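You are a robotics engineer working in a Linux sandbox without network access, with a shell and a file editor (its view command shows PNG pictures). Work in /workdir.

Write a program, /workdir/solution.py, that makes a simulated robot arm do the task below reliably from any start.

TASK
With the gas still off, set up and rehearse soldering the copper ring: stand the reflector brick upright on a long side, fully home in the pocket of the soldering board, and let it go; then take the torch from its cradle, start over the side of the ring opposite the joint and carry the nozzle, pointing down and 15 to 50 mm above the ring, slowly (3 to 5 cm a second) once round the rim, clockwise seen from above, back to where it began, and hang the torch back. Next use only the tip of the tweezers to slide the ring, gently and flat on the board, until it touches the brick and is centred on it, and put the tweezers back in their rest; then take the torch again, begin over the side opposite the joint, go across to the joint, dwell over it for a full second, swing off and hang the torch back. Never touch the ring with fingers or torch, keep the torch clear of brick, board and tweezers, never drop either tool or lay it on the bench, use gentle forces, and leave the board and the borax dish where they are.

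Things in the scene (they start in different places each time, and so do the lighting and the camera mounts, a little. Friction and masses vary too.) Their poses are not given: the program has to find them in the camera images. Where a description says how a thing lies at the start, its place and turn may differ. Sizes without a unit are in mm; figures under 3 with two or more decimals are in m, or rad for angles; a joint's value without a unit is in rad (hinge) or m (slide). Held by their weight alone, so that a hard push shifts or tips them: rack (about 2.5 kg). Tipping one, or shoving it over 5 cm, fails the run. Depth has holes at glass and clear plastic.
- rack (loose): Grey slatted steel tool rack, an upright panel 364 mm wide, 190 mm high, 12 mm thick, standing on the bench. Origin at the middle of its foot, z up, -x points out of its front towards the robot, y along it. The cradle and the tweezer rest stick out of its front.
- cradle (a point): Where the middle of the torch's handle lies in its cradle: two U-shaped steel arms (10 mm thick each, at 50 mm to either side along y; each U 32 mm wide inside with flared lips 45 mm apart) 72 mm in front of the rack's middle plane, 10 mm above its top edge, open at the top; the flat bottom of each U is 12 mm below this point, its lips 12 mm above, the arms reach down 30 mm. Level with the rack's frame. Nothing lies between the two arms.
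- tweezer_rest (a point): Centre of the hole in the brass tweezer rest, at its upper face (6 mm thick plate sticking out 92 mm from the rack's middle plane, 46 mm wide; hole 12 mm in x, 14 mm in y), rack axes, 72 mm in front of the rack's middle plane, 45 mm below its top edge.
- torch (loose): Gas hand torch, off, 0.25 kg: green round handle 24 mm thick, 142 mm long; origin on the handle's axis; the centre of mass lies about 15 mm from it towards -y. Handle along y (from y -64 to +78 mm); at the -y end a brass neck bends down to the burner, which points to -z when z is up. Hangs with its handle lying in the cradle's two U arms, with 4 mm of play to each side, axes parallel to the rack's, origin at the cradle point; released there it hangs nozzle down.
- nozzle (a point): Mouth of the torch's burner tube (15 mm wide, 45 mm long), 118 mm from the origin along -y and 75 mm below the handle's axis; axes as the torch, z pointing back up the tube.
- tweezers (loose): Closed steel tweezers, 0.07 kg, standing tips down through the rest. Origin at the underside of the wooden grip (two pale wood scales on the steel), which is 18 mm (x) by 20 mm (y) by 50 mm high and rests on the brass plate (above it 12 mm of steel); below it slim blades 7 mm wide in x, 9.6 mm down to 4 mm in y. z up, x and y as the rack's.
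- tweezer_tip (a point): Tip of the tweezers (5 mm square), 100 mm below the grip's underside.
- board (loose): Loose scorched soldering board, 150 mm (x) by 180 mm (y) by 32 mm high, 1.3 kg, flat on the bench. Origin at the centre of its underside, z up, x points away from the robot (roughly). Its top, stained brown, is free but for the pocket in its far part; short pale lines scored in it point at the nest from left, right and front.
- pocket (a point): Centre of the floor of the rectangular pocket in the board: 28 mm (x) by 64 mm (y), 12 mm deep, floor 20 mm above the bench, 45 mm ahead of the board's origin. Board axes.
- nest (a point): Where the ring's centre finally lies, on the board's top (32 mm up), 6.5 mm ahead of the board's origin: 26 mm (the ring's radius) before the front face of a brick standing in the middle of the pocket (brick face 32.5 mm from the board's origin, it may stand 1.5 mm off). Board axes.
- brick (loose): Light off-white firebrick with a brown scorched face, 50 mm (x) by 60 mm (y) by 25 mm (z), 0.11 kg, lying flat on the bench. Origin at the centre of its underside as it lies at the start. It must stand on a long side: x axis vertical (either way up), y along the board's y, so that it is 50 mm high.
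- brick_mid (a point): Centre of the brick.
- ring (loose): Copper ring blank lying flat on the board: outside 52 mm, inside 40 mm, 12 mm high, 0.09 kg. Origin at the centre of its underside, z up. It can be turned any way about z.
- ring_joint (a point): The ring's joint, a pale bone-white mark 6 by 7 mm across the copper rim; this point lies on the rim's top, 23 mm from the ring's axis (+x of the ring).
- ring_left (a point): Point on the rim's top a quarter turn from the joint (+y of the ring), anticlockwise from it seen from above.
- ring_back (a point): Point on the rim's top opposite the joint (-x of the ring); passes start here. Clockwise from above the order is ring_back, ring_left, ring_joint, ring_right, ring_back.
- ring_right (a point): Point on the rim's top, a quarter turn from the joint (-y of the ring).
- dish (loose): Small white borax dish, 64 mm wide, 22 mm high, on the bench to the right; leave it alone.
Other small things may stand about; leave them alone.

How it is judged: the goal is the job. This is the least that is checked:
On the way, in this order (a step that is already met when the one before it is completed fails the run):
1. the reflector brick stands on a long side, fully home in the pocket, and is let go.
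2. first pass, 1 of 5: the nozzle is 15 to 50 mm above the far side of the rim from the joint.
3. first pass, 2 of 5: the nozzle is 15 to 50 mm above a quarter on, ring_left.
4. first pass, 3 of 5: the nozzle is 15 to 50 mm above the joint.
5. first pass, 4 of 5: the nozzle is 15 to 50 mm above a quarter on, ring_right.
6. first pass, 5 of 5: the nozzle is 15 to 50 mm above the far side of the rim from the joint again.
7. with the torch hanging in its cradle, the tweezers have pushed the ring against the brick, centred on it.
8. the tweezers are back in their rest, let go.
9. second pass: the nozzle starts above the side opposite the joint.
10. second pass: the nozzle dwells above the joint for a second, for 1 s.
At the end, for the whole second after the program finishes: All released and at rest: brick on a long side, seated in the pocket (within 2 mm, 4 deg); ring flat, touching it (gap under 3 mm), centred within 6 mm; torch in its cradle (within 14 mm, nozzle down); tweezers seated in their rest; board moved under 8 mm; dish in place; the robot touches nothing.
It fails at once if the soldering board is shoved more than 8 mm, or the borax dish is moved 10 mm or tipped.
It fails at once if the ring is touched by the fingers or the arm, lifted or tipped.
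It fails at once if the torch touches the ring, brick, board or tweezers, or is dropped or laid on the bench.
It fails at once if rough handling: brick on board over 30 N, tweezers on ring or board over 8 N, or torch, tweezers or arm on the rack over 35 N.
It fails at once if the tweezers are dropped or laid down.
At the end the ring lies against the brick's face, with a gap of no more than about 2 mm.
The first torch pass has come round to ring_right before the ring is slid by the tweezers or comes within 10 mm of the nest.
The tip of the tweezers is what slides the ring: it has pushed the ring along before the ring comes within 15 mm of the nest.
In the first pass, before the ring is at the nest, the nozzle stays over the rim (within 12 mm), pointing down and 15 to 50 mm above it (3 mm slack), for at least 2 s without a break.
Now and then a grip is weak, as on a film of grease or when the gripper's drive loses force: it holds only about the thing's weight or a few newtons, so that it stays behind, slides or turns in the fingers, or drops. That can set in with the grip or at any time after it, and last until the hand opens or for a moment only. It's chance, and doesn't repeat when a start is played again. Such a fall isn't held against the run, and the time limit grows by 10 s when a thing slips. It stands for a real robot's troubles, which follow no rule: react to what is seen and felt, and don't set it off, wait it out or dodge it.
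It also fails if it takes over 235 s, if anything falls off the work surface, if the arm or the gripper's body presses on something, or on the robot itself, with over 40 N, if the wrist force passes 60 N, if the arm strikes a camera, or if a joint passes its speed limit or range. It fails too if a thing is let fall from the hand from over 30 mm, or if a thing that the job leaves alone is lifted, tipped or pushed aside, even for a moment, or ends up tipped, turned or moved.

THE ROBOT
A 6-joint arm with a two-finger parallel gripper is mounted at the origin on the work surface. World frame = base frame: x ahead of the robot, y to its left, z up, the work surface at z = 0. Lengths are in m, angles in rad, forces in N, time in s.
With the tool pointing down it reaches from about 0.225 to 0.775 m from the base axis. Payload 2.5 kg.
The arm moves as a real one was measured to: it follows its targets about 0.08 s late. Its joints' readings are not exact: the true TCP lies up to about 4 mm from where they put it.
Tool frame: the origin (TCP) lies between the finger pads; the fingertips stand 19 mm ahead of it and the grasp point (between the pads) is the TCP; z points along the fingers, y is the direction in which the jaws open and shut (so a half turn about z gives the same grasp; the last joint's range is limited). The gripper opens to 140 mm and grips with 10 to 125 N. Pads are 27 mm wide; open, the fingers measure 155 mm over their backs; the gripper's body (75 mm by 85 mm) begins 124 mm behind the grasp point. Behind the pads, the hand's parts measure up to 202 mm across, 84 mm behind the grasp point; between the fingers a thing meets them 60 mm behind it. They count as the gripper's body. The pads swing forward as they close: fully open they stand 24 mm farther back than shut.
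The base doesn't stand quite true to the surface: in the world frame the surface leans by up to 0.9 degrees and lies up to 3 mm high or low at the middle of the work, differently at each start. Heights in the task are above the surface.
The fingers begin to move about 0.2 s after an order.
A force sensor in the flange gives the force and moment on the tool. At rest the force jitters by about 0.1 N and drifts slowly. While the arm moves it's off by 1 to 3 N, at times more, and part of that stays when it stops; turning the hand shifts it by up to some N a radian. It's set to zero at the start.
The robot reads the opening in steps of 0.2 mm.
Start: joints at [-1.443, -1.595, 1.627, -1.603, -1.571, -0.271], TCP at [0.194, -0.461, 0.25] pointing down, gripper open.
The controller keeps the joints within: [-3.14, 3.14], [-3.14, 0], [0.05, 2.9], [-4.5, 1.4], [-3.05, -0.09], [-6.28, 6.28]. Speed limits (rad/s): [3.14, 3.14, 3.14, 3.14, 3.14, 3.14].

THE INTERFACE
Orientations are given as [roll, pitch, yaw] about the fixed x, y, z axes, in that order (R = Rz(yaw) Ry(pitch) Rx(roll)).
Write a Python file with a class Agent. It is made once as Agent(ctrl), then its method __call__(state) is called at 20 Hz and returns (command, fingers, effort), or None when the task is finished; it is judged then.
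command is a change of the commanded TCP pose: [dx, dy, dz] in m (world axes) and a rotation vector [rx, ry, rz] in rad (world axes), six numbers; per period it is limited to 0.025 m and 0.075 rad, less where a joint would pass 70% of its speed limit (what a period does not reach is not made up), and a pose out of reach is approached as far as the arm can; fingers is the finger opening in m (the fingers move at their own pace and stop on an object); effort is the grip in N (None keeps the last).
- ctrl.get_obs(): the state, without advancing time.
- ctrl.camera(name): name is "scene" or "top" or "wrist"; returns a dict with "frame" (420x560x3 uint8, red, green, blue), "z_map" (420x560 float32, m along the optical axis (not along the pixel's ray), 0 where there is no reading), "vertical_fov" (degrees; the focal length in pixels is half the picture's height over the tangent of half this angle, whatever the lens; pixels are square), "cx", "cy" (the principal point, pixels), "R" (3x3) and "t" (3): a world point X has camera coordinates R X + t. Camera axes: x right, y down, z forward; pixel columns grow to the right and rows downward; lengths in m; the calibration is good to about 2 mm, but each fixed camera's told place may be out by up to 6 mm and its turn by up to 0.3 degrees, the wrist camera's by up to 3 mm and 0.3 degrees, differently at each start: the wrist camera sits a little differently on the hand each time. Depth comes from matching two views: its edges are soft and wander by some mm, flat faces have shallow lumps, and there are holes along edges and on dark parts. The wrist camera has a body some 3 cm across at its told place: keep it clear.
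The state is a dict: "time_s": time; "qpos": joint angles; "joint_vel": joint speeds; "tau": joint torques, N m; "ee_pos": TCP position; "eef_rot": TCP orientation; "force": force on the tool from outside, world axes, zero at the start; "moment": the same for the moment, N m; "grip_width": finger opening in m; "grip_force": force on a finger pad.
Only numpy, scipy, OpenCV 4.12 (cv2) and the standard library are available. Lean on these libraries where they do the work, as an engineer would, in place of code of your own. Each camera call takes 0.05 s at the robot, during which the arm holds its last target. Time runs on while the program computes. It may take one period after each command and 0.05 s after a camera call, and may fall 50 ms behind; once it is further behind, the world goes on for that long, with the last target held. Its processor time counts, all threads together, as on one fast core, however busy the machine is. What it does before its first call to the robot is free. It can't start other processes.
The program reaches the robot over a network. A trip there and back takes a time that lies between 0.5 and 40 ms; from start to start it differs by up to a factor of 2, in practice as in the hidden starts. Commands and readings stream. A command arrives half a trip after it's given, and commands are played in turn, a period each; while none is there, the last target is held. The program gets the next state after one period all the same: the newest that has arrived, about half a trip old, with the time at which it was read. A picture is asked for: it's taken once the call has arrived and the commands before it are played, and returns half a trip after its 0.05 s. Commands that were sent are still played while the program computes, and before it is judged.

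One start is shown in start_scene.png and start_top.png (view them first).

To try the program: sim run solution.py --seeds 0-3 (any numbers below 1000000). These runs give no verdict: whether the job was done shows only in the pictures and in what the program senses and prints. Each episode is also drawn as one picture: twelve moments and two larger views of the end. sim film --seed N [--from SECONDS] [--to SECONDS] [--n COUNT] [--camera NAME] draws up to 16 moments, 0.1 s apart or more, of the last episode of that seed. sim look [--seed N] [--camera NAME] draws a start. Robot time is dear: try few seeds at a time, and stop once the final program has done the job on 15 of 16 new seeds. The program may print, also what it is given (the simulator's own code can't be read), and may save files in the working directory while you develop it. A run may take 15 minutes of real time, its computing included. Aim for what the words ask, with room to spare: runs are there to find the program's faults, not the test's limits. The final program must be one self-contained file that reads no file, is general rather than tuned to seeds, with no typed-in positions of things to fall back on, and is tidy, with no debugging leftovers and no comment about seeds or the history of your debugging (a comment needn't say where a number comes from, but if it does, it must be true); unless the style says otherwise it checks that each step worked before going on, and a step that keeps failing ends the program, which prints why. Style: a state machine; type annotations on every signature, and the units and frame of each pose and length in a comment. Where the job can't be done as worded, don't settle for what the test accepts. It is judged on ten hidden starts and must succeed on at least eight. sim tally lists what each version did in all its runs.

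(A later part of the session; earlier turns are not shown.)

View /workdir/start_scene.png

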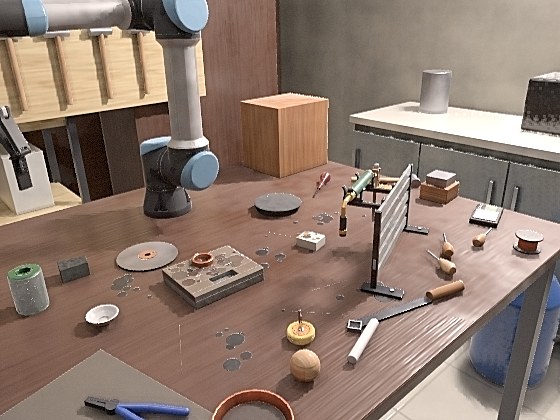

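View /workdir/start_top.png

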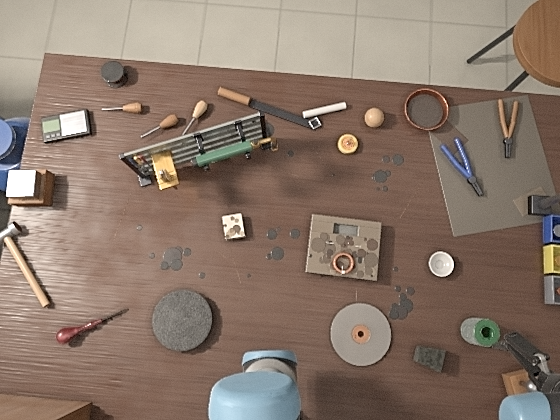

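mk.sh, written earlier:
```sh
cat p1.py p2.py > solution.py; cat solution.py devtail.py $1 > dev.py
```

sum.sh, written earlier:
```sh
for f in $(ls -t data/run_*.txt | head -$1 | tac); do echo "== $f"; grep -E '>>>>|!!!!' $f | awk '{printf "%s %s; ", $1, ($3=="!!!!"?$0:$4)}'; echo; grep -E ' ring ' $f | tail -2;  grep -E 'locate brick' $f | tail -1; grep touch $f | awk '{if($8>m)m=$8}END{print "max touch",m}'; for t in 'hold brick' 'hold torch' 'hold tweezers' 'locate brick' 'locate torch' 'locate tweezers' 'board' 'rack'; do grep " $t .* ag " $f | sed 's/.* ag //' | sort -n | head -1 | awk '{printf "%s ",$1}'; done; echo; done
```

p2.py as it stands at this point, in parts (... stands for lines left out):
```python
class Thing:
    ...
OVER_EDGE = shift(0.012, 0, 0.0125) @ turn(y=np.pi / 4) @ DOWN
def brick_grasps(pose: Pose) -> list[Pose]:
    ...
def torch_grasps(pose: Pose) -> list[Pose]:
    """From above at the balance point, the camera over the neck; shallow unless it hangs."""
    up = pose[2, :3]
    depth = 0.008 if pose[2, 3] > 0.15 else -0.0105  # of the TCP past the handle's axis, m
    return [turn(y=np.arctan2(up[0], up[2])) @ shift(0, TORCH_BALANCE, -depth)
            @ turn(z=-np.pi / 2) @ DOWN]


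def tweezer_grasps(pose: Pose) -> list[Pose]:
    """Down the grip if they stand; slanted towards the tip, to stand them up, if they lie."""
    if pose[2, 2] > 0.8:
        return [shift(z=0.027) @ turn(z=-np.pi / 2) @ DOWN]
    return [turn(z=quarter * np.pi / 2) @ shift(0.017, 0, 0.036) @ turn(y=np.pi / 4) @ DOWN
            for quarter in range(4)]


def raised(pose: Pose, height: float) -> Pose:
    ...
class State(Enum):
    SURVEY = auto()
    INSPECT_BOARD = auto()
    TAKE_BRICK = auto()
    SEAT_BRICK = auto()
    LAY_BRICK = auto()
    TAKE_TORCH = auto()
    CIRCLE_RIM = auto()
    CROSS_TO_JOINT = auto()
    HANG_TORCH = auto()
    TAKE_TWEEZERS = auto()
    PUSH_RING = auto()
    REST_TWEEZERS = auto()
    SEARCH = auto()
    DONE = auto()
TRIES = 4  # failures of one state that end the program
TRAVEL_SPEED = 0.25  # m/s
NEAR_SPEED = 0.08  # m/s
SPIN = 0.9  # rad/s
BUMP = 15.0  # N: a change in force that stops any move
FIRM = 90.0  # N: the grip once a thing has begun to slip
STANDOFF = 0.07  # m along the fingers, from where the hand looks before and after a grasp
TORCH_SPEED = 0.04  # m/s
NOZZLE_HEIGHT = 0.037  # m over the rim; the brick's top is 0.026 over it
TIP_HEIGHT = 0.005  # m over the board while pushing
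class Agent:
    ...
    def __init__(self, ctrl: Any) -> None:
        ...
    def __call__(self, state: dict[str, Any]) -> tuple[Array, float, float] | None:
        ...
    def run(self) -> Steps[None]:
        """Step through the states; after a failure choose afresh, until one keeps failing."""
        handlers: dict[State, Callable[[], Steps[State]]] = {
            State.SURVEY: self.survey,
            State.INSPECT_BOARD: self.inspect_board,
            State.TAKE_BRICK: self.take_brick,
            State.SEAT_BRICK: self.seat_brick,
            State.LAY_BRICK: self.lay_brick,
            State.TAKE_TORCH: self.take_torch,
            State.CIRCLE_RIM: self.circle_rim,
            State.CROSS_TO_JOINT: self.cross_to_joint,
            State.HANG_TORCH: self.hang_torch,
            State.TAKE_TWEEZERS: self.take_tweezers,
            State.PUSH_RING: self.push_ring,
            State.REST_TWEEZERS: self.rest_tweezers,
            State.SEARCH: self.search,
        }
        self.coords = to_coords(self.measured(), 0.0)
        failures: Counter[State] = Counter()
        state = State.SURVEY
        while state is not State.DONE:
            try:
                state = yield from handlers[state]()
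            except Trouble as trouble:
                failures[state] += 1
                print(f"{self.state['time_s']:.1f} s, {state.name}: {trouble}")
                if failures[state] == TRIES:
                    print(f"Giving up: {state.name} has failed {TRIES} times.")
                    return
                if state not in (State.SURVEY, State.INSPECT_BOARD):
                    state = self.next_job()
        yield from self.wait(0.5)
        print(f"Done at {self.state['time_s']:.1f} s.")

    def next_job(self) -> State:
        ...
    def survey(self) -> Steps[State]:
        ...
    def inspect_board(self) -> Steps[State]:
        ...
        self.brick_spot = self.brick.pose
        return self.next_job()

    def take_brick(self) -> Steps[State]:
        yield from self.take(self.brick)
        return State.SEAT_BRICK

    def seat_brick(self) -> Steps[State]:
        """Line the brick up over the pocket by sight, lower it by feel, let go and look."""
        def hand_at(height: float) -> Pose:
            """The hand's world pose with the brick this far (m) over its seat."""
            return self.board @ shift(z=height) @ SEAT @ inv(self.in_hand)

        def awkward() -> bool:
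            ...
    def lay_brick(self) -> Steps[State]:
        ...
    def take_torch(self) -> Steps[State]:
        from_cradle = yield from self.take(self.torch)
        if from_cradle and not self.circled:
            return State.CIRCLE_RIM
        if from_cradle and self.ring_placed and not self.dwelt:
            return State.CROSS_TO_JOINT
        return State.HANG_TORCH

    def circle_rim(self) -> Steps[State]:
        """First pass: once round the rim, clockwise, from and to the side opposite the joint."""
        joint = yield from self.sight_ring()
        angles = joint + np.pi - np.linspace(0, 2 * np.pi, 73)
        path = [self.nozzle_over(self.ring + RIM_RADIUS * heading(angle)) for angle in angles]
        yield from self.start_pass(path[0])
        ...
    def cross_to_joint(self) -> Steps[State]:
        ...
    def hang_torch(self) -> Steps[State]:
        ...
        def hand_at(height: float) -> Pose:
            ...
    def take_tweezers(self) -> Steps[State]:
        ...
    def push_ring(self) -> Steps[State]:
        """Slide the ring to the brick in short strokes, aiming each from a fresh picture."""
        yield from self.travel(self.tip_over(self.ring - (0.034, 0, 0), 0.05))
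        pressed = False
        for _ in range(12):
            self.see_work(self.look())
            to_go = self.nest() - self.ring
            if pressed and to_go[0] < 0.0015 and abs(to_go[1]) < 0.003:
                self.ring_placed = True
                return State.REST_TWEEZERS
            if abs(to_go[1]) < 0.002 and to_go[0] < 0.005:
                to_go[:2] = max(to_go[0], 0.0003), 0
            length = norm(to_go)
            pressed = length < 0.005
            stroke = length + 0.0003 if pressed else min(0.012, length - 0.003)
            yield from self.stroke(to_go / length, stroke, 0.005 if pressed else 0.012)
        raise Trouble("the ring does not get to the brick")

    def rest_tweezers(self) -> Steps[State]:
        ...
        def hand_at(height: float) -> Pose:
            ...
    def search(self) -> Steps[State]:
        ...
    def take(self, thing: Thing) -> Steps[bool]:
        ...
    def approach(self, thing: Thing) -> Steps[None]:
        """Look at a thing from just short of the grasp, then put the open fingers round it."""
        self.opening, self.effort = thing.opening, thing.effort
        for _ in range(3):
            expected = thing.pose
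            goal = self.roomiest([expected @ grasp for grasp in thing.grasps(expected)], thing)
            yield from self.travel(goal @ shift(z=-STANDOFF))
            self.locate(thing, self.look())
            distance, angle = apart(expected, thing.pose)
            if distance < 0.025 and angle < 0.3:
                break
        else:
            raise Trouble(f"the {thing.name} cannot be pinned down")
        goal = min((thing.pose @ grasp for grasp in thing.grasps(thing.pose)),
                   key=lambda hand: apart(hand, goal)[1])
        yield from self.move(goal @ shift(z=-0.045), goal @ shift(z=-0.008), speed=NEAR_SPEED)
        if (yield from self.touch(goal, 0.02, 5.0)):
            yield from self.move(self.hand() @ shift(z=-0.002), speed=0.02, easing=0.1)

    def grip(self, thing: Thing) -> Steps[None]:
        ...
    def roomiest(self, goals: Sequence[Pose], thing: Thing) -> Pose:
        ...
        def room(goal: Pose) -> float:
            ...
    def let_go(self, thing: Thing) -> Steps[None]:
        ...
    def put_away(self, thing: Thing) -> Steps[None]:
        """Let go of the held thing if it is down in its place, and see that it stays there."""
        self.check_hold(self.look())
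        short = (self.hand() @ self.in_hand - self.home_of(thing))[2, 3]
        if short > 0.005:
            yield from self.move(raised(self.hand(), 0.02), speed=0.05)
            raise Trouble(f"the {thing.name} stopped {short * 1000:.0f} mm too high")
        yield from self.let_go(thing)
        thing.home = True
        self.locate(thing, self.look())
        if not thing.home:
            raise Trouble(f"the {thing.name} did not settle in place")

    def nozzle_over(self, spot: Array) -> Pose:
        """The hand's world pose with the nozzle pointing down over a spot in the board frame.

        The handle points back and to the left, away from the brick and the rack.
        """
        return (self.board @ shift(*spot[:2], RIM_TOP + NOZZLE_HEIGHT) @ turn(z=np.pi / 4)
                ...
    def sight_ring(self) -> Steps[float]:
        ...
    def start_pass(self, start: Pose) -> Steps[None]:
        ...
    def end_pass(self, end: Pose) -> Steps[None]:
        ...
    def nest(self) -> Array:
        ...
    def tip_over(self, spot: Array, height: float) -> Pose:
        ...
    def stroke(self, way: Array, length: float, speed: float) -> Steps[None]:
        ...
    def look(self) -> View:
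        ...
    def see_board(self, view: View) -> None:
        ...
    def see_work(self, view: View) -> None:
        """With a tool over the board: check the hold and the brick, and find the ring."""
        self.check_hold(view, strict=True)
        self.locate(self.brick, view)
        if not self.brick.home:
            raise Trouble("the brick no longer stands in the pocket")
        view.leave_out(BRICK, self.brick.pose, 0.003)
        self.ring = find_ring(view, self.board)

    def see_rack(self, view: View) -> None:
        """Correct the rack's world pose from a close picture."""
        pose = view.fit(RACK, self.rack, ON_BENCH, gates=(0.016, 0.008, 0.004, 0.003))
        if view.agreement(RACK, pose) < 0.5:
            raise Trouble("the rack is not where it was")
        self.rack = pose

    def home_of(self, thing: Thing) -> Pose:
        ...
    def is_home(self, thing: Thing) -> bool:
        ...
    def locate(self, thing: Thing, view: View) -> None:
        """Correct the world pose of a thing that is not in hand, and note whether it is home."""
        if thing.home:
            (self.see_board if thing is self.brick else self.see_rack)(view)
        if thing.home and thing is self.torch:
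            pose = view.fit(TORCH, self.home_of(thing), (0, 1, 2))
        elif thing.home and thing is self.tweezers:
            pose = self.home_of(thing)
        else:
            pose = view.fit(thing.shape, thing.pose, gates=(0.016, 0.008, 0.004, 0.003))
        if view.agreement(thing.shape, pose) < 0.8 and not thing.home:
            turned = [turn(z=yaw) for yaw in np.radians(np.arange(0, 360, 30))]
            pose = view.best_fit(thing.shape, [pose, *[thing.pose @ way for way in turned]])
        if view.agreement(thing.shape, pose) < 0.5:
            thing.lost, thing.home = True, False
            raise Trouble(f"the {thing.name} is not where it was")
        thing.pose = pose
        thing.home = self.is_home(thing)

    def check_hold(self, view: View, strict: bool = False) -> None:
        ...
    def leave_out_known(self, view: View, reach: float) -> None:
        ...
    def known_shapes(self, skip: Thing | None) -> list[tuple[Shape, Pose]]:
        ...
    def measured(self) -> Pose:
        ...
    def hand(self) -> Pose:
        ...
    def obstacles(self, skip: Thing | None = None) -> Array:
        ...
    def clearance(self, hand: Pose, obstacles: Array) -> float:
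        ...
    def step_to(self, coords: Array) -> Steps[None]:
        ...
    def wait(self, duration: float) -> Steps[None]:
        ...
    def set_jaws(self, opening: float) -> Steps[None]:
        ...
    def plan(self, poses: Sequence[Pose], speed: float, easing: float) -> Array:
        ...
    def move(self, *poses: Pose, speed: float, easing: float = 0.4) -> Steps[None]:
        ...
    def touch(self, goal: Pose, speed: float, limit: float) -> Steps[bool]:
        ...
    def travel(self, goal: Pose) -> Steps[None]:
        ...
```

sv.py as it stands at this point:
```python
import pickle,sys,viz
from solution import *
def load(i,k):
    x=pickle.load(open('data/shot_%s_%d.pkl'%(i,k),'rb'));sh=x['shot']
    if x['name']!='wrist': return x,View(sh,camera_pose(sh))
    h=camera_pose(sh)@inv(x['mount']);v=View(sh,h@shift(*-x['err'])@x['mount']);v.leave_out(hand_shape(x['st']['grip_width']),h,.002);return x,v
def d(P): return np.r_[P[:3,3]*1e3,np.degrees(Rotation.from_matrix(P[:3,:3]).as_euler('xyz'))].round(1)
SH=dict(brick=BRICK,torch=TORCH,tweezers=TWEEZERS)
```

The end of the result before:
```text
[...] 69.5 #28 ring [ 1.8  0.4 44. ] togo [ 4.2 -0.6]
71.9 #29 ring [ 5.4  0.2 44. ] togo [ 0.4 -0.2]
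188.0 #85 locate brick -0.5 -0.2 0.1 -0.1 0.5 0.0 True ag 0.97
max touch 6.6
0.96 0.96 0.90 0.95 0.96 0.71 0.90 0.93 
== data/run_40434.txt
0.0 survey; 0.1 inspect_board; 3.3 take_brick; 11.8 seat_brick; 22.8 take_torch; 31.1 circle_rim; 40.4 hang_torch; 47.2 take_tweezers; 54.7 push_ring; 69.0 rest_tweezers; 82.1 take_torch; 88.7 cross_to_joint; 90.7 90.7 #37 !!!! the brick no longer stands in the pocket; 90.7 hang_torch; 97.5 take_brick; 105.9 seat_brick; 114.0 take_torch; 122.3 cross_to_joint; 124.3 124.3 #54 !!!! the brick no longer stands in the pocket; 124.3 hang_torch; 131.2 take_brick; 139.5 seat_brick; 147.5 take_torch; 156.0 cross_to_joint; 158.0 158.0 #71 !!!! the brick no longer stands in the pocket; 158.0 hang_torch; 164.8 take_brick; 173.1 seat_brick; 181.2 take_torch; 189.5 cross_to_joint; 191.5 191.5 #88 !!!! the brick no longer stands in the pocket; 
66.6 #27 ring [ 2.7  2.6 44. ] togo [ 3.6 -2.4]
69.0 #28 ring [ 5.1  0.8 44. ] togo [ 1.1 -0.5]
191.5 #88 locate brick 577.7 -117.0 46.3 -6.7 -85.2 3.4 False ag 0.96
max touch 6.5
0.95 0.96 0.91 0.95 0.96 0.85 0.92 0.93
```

```bash
cd /workdir; grep -A3 -B3 'cross_to' data/run_40434.txt | head -20; tail -14 data/run_46.txt; python3 - <<'E'
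from sv import *
r=[]
for i,k in((40434,37),(4679,38)):
    x,v=load(i,k);im=viz.up(viz.rgb(x['shot']),4)
    v.leave_out(TORCH,x['hand']@x['in_hand'],.004)
    p=v.fit(BRICK,x['poses']['brick'],gates=(0.016, 0.008, 0.004, 0.003));print(d(inv(x['board']@SEAT)@p))
    p2=v.fit(BRICK,x['poses']['brick']);print(d(inv(x['board']@SEAT)@p2))
    for q in v.project(apply(p,BRICK.edges[0]))[0]: cv2.circle(im,tuple(((q+.5)*4-.5).round().astype(int)),1,(255,0,0),-1)
    r.append(im[:700,700:1500])
cv2.imwrite('m.png',viz.grid([r]))
L=pickle.load(open('data/run_46.pkl','rb'))
for st,c,cur,h in L:
    if 193.5<st['time_s']<199.2 and int(st['time_s']*20)%3==0: print(round(st['time_s'],2),st['grip_width'],round(st['grip_force'],1),st['force'].round(1),c[:3].round(3))
L=pickle.load(open('data/run_51361.pkl','rb'))
print([(round(st['time_s'],2),round(st['grip_force'],1)) for st,c,cur,h in L if 101.5<st['time_s']<104])
E
```

View /workdir/m.png

```text
85.6 #34 touch False left 0.0 peak 0.9 end [-0.2 -0.8 -0.2]
87.0 #35 hold torch -15.1 0.0 -8.1 179.8 -0.8 -90.0 ag 0.97 w 21.9 f 49
87.7 #36 hold torch -15.1 0.0 -7.6 179.9 -0.8 -90.0 ag 0.97 w 21.9 f 49
88.7 #36 >>>> cross_to_joint
90.7 #37 hold torch -15.2 -0.0 -7.6 179.9 -0.0 -90.0 ag 0.97 w 21.9 f 49
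90.7 #37 board 534.4 -114.4 2.0 -0.4 0.8 -4.0 ag 1.00
90.7 #37 locate brick 577.4 -116.8 46.2 2.5 -84.6 -4.8 False ag 0.96
--
119.2 #51 touch False left 0.0 peak 0.9 end [ 0.3  0.  -0.4]
120.7 #52 hold torch -15.3 0.0 -8.1 180.0 -0.7 -90.0 ag 0.97 w 21.9 f 49
121.3 #53 hold torch -15.3 0.0 -7.4 179.8 -0.8 -90.0 ag 0.97 w 21.9 f 49
122.3 #53 >>>> cross_to_joint
124.3 #54 hold torch -15.4 0.0 -7.5 179.9 -0.6 -90.0 ag 0.97 w 21.9 f 49
124.3 #54 board 534.4 -114.4 1.9 -0.4 0.7 -4.0 ag 0.99
124.3 #54 locate brick 576.7 -116.5 46.3 2.2 -82.3 -4.8 False ag 0.96
--
152.8 #68 touch False left 0.0 peak 0.9 end [ 0.   0.4 -0. ]
154.2 #69 hold torch -15.2 0.0 -8.0 179.9 -0.8 -90.0 ag 0.98 w 21.9 f 49
155.0 #70 hold torch -15.3 0.0 -7.5 179.9 -1.0 -90.0 ag 0.97 w 21.9 f 49
156.0 #70 >>>> cross_to_joint
182.5 #83 board 512.9 -163.6 -4.6 0.9 0.6 2.9 ag 0.99
186.0 #83 touch True left 2.8 peak 6.1 end [0.4 0.  0.9]
186.0 #84 hold brick 1.1 -0.0 17.5 -180.0 45.4 0.0 ag 0.96 w 58.6 f 30
188.0 #85 board 512.5 -163.4 -5.3 0.8 0.3 2.8 ag 1.00
188.0 #85 locate brick -0.5 -0.2 0.1 -0.1 0.5 0.0 True ag 0.97
188.0 #85 >>>> take_torch
191.3 #86 rack 607.7 330.4 1.6 0.7 -0.2 17.4 ag 0.95
191.3 #86 locate torch -0.1 -0.1 0.6 -0.0 0.0 0.0 True ag 0.97
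193.4 #86 touch False left 0.0 peak 1.3 end [-0.1  0.   0.4]
194.9 #87 hold torch -15.3 0.0 -7.9 179.7 0.5 -90.0 ag 0.96 w 21.9 f 49
195.6 #88 hold torch -15.3 0.0 -7.4 179.7 0.1 -90.0 ag 0.96 w 21.9 f 49
196.7 #88 >>>> cross_to_joint
199.1 #89 hold torch -15.5 0.0 0.1 179.9 -0.2 -90.0 ag 0.97 w 19.3 f 94
199.1 #89 !!!! the torch slipped 8 mm, 0.01 rad
[-0.1 -0.2  2.3  1.8  4.7 -0.5]
[-0.2 -0.2  0.9  0.9  1.6 -0.1]
[-0.4  0.4  3.8  5.1  7.5  0.3]
[-0.8  0.7  0.6  0.7  1.7 -0.4]
193.53 0.04991 0.0 [0.6 0.1 0.6] [0.561 0.235 0.193]
193.68 0.04761 0.0 [ 0.5 -0.1  0.5] [0.561 0.235 0.193]
193.83 0.04071 0.0 [ 0.6 -0.1  0.4] [0.561 0.235 0.193]
193.98 0.03358 0.0 [ 0.7 -0.2  0.2] [0.561 0.235 0.193]
194.13 0.02645 0.0 [ 0.7 -0.1  0.6] [0.561 0.235 0.193]
194.28 0.02185 48.6 [ 0.5 -0.5  2.3] [0.561 0.235 0.193]
194.43 0.02185 48.6 [ 0.1 -0.3  2.8] [0.561 0.235 0.193]
194.58 0.02185 48.6 [ 0.3 -0.3  2.5] [0.561 0.235 0.193]
194.73 0.02185 48.6 [ 0.1 -0.4  2.5] [0.561 0.235 0.193]
194.88 0.02185 48.6 [ 0.1 -0.3  2.6] [0.561 0.235 0.193]
195.16 0.02185 48.7 [ 0.7 -0.4 -2.8] [0.561 0.235 0.195]
195.31 0.02185 48.7 [ 0.4 -0.3 -2.3] [0.561 0.235 0.2  ]
195.46 0.02185 48.7 [ 0.7  0.  -2.6] [0.561 0.235 0.201]
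195.61 0.02185 48.7 [ 0.4 -0.1 -2.9] [0.561 0.235 0.201]
195.78 0.02185 48.7 [ 0.4 -0.1 -2.9] [0.561 0.235 0.201]
195.93 0.02185 48.7 [ 0.4  0.1 -3.6] [0.561 0.234 0.206]
196.07 0.02185 48.7 [ 1.3 -0.3 -2.6] [0.561 0.234 0.218]
196.22 0.02185 48.7 [ 0.3 -0.6 -2. ] [0.562 0.234 0.233]
196.38 0.02185 48.7 [ 0.  -0.6 -2.1] [0.562 0.234 0.242]
196.53 0.02185 48.7 [ 0.5  0.3 -2.1] [0.562 0.234 0.243]
196.68 0.02185 48.7 [ 0.5  0.1 -2.5] [0.562 0.234 0.243]
196.82 0.01932 94.3 [ 0.4  0.  -3.4] [0.561 0.234 0.246]
196.97 0.01932 94.3 [ 1.5  1.7 -3. ] [0.56  0.229 0.259]
197.12 0.01932 94.3 [ 0.8  2.1 -2.7] [0.553 0.207 0.271]
197.28 0.01932 94.4 [ 1.4  0.8 -2.1] [0.542 0.173 0.273]
197.43 0.01932 94.4 [ 1.2  0.4 -2.5] [0.53  0.138 0.273]
197.57 0.01932 94.4 [-0.3  0.  -2.8] [0.518 0.102 0.273]
197.72 0.01932 94.4 [-0.7 -0.7 -3.7] [0.506 0.067 0.273]
197.88 0.01932 94.4 [-0.  -0.3 -1.1] [0.495 0.031 0.273]
198.03 0.01932 94.4 [-2.9 -1.7 -2.1] [ 0.483 -0.005  0.273]
198.18 0.01932 94.4 [-2.1 -1.5 -1.4] [ 0.472 -0.039  0.272]
198.32 0.01932 94.4 [-2.1 -1.8 -1.2] [ 0.464 -0.063  0.259]
198.47 0.01932 94.4 [-0.5 -2.  -2.1] [ 0.462 -0.07   0.229]
198.62 0.01932 94.4 [-1.9 -0.6 -3.5] [ 0.462 -0.07   0.197]
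198.78 0.01932 94.4 [-1.2 -1.3 -4. ] [ 0.462 -0.07   0.182]
198.93 0.01932 94.4 [ 0.3 -1.1 -2.8] [ 0.462 -0.07   0.18 ]
199.07 0.01932 94.4 [ 0.1 -1.7 -2.2] [ 0.462 -0.07   0.18 ]
[(101.54, 0.0), (101.59, 0.0), (101.64, 0.0), (101.69, 0.0), (101.74, 0.0), (101.79, 0.0), (101.84, 0.0), (101.89, 0.0), (101.94, 0.0), (101.99, 0.0), (102.04, 0.0), (102.09, 0.0), (102.14, 0.0), (102.19, 0.0), (102.24, 0.0), (102.29, 14.3), (102.34, 30.4), (102.39, 30.4), (102.44, 30.4), (102.49, 30.4), (102.54, 30.4), (102.59, 30.4), (102.64, 30.4), (102.69, 30.4), (102.74, 30.4), (102.79, 30.3), (102.84, 14.4), (102.89, 8.4), (102.94, 7.7), (102.99, 7.6), (103.04, 7.6), (103.09, 7.5), (103.14, 7.5), (103.19, 7.5), (103.24, 7.5), (103.29, 7.5), (103.34, 7.5), (103.39, 33.7), (103.44, 33.8), (103.49, 0.0), (103.54, 0.0), (103.59, 0.0), (103.64, 0.0), (103.69, 0.0), (103.74, 0.0), (103.79, 0.0), (103.84, 0.0), (103.89, 0.0), (103.94, 0.0), (103.99, 0.0)]
```

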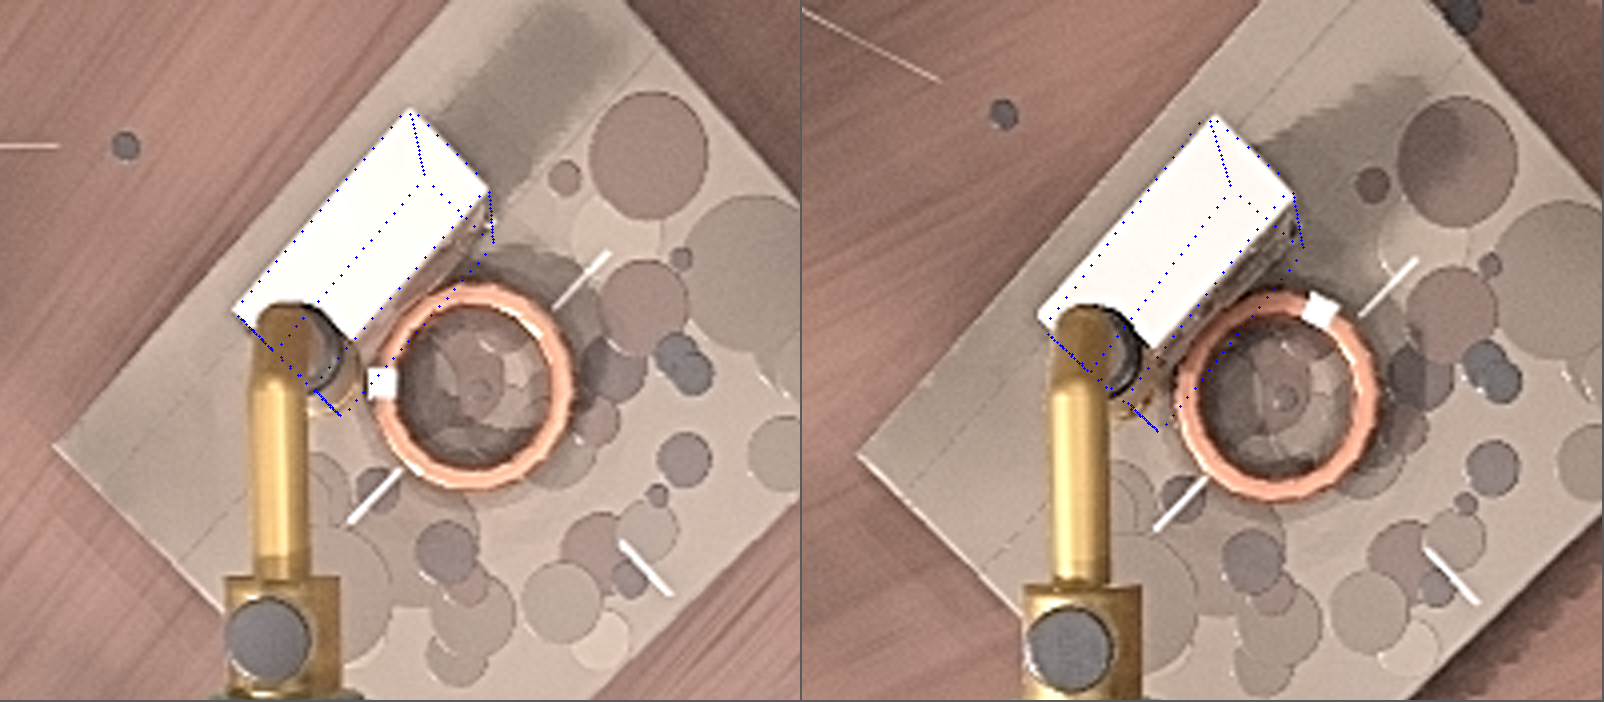

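```bash
cd /workdir; cat > ed.py <<'E'
class Ed:
    def __init__(s,f): s.f=f;s.s=open(f).read()
    def rep(s,a,b):
        assert s.s.count(a)==1,(s.s.count(a),a)
        s.s=s.s.replace(a,b);s.save()
    def between(s,a,b,new):
        assert s.s.count(a)==1,(s.s.count(a),a)
        i=s.s.index(a);j=s.s.index(b,i);s.s=s.s[:i]+new+s.s[j:];s.save()
    def save(s): open(s.f,'w').write(s.s)
E
python3 - <<'E'
from ed import *
e=Ed('p2.py')
e.between('''        self.locate(self.brick, view)
        if not self.brick.home:
            raise Trouble("the brick no longer''',"    def see_rack(",'''        self.locate(self.brick, view)
        if not self.brick.home:
            raise Trouble("the brick no longer stands in the pocket")
        view.leave_out(BRICK, self.brick.pose, 0.003)
        self.ring = find_ring(view, self.board)

''')
e.between('''        if thing.home and thing is self.torch:''','''        if view.agreement(thing.shape, pose) < 0.8 and not''','''        if not thing.home:
            pose = view.fit(thing.shape, thing.pose, gates=(0.016, 0.008, 0.004, 0.003))
        elif thing is self.brick:
            pose = view.fit(BRICK, self.home_of(thing), (0, 1, 2, 3))
        elif thing is self.torch:
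            pose = view.fit(TORCH, self.home_of(thing), (0, 1, 2))
        else:
            pose = self.home_of(thing)
''')
E
sh mk.sh; python3 - <<'E'
from sv import *
import glob
L=pickle.load(open('data/run_46.pkl','rb'))
for st,c,cur,h in L:
    if 196.4<st['time_s']<196.95: print(round(st['time_s'],2),st['grip_width'],round(st['grip_force'],1),st['force'].round(1),st['moment'].round(3),c[:3].round(3))
for i in (40434,4679,46,51361):
  for k in range(8,60):
    x=pickle.load(open('data/shot_%s_%d.pkl'%(i,k),'rb'))
    if x['cur'] not in('push_ring','circle_rim','cross_to_joint'): continue
    x,v=load(i,k);v.leave_out(SH[x['held']],x['hand']@x['in_hand'],.004);b=v.fit(BOARD,x['board'])
    p=v.fit(BRICK,b@SEAT,(0,1,2,3));v.leave_out(BRICK,p,.003)
    try: r=find_ring(v,b)
    except Trouble: r=np.zeros(3)
    print(i,k,x['cur'],d(inv(b@SEAT)@p),round(v.agreement(BRICK,p),2),'gap',round(((inv(b)@p)[0,3]-.0385-r[0])*1e3,1),round(r[1]*1e3,1))
E
```

```text
196.43 0.02185 48.7 [-0.2  0.5 -1.5] [-0.031 -0.062 -0.009] [0.562 0.234 0.243]
196.47 0.02185 48.7 [ 0.7  0.2 -1.9] [-0.043 -0.052 -0.028] [0.562 0.234 0.243]
196.53 0.02185 48.7 [ 0.5  0.3 -2.1] [-0.033 -0.054 -0.01 ] [0.562 0.234 0.243]
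196.57 0.02185 48.7 [ 0.6  0.3 -2.1] [-0.037 -0.049 -0.019] [0.562 0.234 0.243]
196.62 0.02185 48.7 [ 0.3  0.1 -2.6] [-0.039 -0.053 -0.025] [0.562 0.234 0.243]
196.68 0.02185 48.7 [ 0.5  0.1 -2.5] [-0.032 -0.047 -0.019] [0.562 0.234 0.243]
196.72 0.023 22.6 [ 0.3 -0.1 -2. ] [-0.039 -0.04  -0.013] [0.562 0.234 0.243]
196.78 0.023 17.7 [ 0.6  0.1 -2.2] [-0.058 -0.039 -0.006] [0.562 0.234 0.244]
196.82 0.01932 94.3 [ 0.4  0.  -3.4] [-0.045 -0.015 -0.006] [0.561 0.234 0.246]
196.88 0.01932 94.3 [-0.1  0.  -3.2] [-0.034 -0.039 -0.003] [0.561 0.233 0.249]
196.93 0.01932 94.3 [ 0.1  0.6 -3.3] [ 0.047 -0.053 -0.011] [0.561 0.232 0.254]
40434 15 circle_rim [-0.4  1.1  0.3  0.7  0.   0. ] 0.96 gap 29.0 17.4
40434 16 circle_rim [-0.4  0.   0.1  0.7  0.   0. ] 0.95 gap 29.8 16.4
40434 24 push_ring [-0.2 -0.2  0.3  0.7  0.   0. ] 0.96 gap 29.0 16.3
40434 25 push_ring [-0.3 -0.6  0.3  0.6  0.   0. ] 0.96 gap 19.4 11.3
40434 26 push_ring [-0.1  0.2  0.5  0.7  0.   0. ] 0.96 gap 10.2 6.0
40434 27 push_ring [-0.2  0.2  0.4  0.5  0.   0. ] 0.96 gap 3.5 2.6
40434 28 push_ring [-0.3  0.3  0.4  0.6  0.  -0. ] 0.96 gap 1.1 0.8
40434 37 cross_to_joint [-0.4  0.1  0.5  0.7  0.   0. ] 0.94 gap 0.4 1.5
40434 54 cross_to_joint [-0.4  0.1  0.4 -0.2  0.   0. ] 0.95 gap 0.4 1.5
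4679 15 circle_rim [-0.4  0.9 -0.1  0.3  0.  -0. ] 0.96 gap 43.9 6.1
4679 16 circle_rim [-0.4  0.6 -0.1  0.4  0.   0. ] 0.89 gap 43.4 6.1
4679 24 push_ring [-0.2  0.7 -0.2  0.6  0.   0. ] 0.96 gap 44.0 5.6
4679 25 push_ring [-0.1  0.7 -0.5  0.2  0.   0. ] 0.96 gap 33.1 4.9
4679 26 push_ring [-0.2  0.7 -0.4  0.3  0.   0. ] 0.96 gap 22.1 4.3
4679 27 push_ring [-0.3  0.4 -0.3  0.1  0.   0. ] 0.96 gap 11.1 2.6
4679 28 push_ring [-0.3  0.5 -0.2  0.2  0.   0. ] 0.96 gap 3.9 1.8
4679 29 push_ring [-0.4  0.4 -0.1  0.6  0.   0. ] 0.96 gap 1.0 1.7
4679 38 cross_to_joint [-0.4  0.8  0.1  0.6  0.   0. ] 0.95 gap 1.1 2.6
4679 55 cross_to_joint [-0.4  0.7  0.   0.3  0.   0. ] 0.95 gap 0.7 2.4
46 15 circle_rim [-0.2  0.1  0.4  0.6  0.   0. ] 0.96 gap 40.7 -0.1
46 16 circle_rim [-0.3  0.   0.5  0.3  0.   0. ] 0.96 gap 40.5 -0.1
46 24 push_ring [-0.3  0.   0.2  0.   0.  -0. ] 0.96 gap 40.7 -0.6
46 25 push_ring [-0.2 -0.   0.5 -0.1  0.   0. ] 0.96 gap 29.0 -0.5
46 26 push_ring [-0.4 -0.1  0.3  0.4  0.  -0. ] 0.96 gap 17.6 0.1
46 27 push_ring [-0.4 -0.2  0.4  0.   0.  -0. ] 0.96 gap 6.4 0.1
46 28 push_ring [-0.5 -0.1  0.3  0.4  0.   0. ] 0.96 gap 4.4 0.3
46 29 push_ring [-0.3  0.1  0.5 -0.3  0.   0. ] 0.96 gap 0.6 0.2
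46 38 cross_to_joint [-0.3 -0.   0.6  0.2  0.   0. ] 0.95 gap 0.2 1.3
46 55 cross_to_joint [-0.5 -0.   0.1 -0.2  0.  -0. ] 0.95 gap 1.1 1.0
51361 15 circle_rim [-0.4  0.1  0.5 -0.1  0.  -0. ] 0.96 gap 28.7 7.6
51361 16 circle_rim [-0.5 -0.1  0.5 -0.1  0.   0. ] 0.95 gap 28.9 7.7
51361 24 push_ring [-0.4 -0.2  0.4 -1.5  0.   0. ] 0.96 gap 28.9 6.7
51361 25 push_ring [-0.2 -0.4  0.5  0.1  0.  -0. ] 0.96 gap 19.1 4.7
51361 26 push_ring [-0.3  0.   0.7 -0.2  0.   0. ] 0.96 gap 8.7 2.7
51361 27 push_ring [-0.4  0.3  0.5  0.3  0.   0. ] 0.96 gap 4.2 1.6
51361 28 push_ring [-0.3  0.2  0.6  0.3  0.   0. ] 0.96 gap 1.0 2.2
51361 37 cross_to_joint [-0.3 -0.   0.7 -0.1  0.   0. ] 0.96 gap 1.1 2.8
51361 46 cross_to_joint [-0.4 -0.5  0.5  0.6  0.   0. ] 0.96 gap 1.1 3.1
```

```bash
cd /workdir; python3 - <<'E'
from ed import *
e=Ed('p2.py')
e.rep('''            stroke = length + 0.0003 if pressed else min(0.012, length - 0.003)
''','''            # The last stroke goes a little too far: the play in the pocket takes that up.
            stroke = length + 0.0014 if pressed else min(0.012, length - 0.003)
''')
e.between('''    up = pose[2, :3]
    depth''',"def tweezer_grasps",'''    up = pose[2, :3]
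    roll = turn(y=np.arctan2(up[0], up[2]))
    spots = [(TORCH_BALANCE, -0.008)]  # y and z of the TCP, m
    if pose[2, 3] < 0.15:
        spots = [(y, 0.0105) for y in (TORCH_BALANCE, 0.005, 0.025)]
    return [roll @ shift(0, y, z) @ turn(z=-np.pi / 2) @ DOWN for y, z in spots]


''')
e.rep('''"""From above at the balance point, the camera over the neck; shallow unless it hangs."""''','''"""From above, the camera over the neck: deep if the torch hangs, shallow if it lies."""''')
e.rep("key=lambda hand: apart(hand, goal)[1])","key=lambda hand: sum(apart(inv(thing.pose) @ hand, inv(expected) @ goal)))")
E
cat > inj1.py <<'E'
_PLAN=[('seat_brick',1.6),('circle_rim',0.9),('push_ring',1.3)]
def _inject(s,r):
    if not hasattr(s,'plan_'): s.plan_=list(_PLAN);s.until=-1
    t=s.state['time_s']
    if s.plan_ and s.cur==s.plan_[0][0] and t-s.t0>s.plan_[0][1]:
        s.plan_.pop(0);s.until=t+.4;s.ow=s.state['grip_width']+.006;s.note('INJECT')
    return (r[0],s.ow,r[2]) if t<s.until else r
E
rm data/shot_*; sh mk.sh inj1.py; sim run dev.py --seeds 6; sh sum.sh 1
```

```text
seed 6: ran (19.27 s, 0.6 s of it while the program computed)
  peaks (forces smoothed over 0.04 s; joint_speed as a share of its limit): {'wrist_N': 2.71, 'joint_speed': 0.27}
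  printed:
    id 18998
    14.3 s, SEAT_BRICK: the brick slid out of the fingers
    17.6 s, TAKE_BRICK: there is no clear way for the hand
    17.6 s, TAKE_BRICK: there is no clear way for the hand
    17.6 s, TAKE_BRICK: there is no clear way for the hand
    17.6 s, TAKE_BRICK: there is no clear way for the hand
    Giving up: TAKE_BRICK has failed 4 times.
seed 6 drawn, picture: /workdir/pics/film_16_6.png
1 run
== data/run_18998.txt
0.0 survey; 0.1 inspect_board; 3.2 take_brick; 11.7 seat_brick; 14.3 14.3 #6 !!!! the brick slid out of the fingers; 14.3 search; 17.6 take_brick; 17.6 17.6 #7 !!!! there is no clear way for the hand; 17.6 take_brick; 17.6 17.6 #7 !!!! there is no clear way for the hand; 17.6 take_brick; 17.6 17.6 #7 !!!! there is no clear way for the hand; 17.6 take_brick; 17.6 17.6 #7 !!!! there is no clear way for the hand; 
3.2 #2 ring [-41.4 -12.   44. ] togo [ -6.6 155.3]
6.6 #3 locate brick 439.1 55.2 17.4 -1.2 0.2 -78.3 False ag 0.97
max touch 1.0
0.96 0.97 0.94
```

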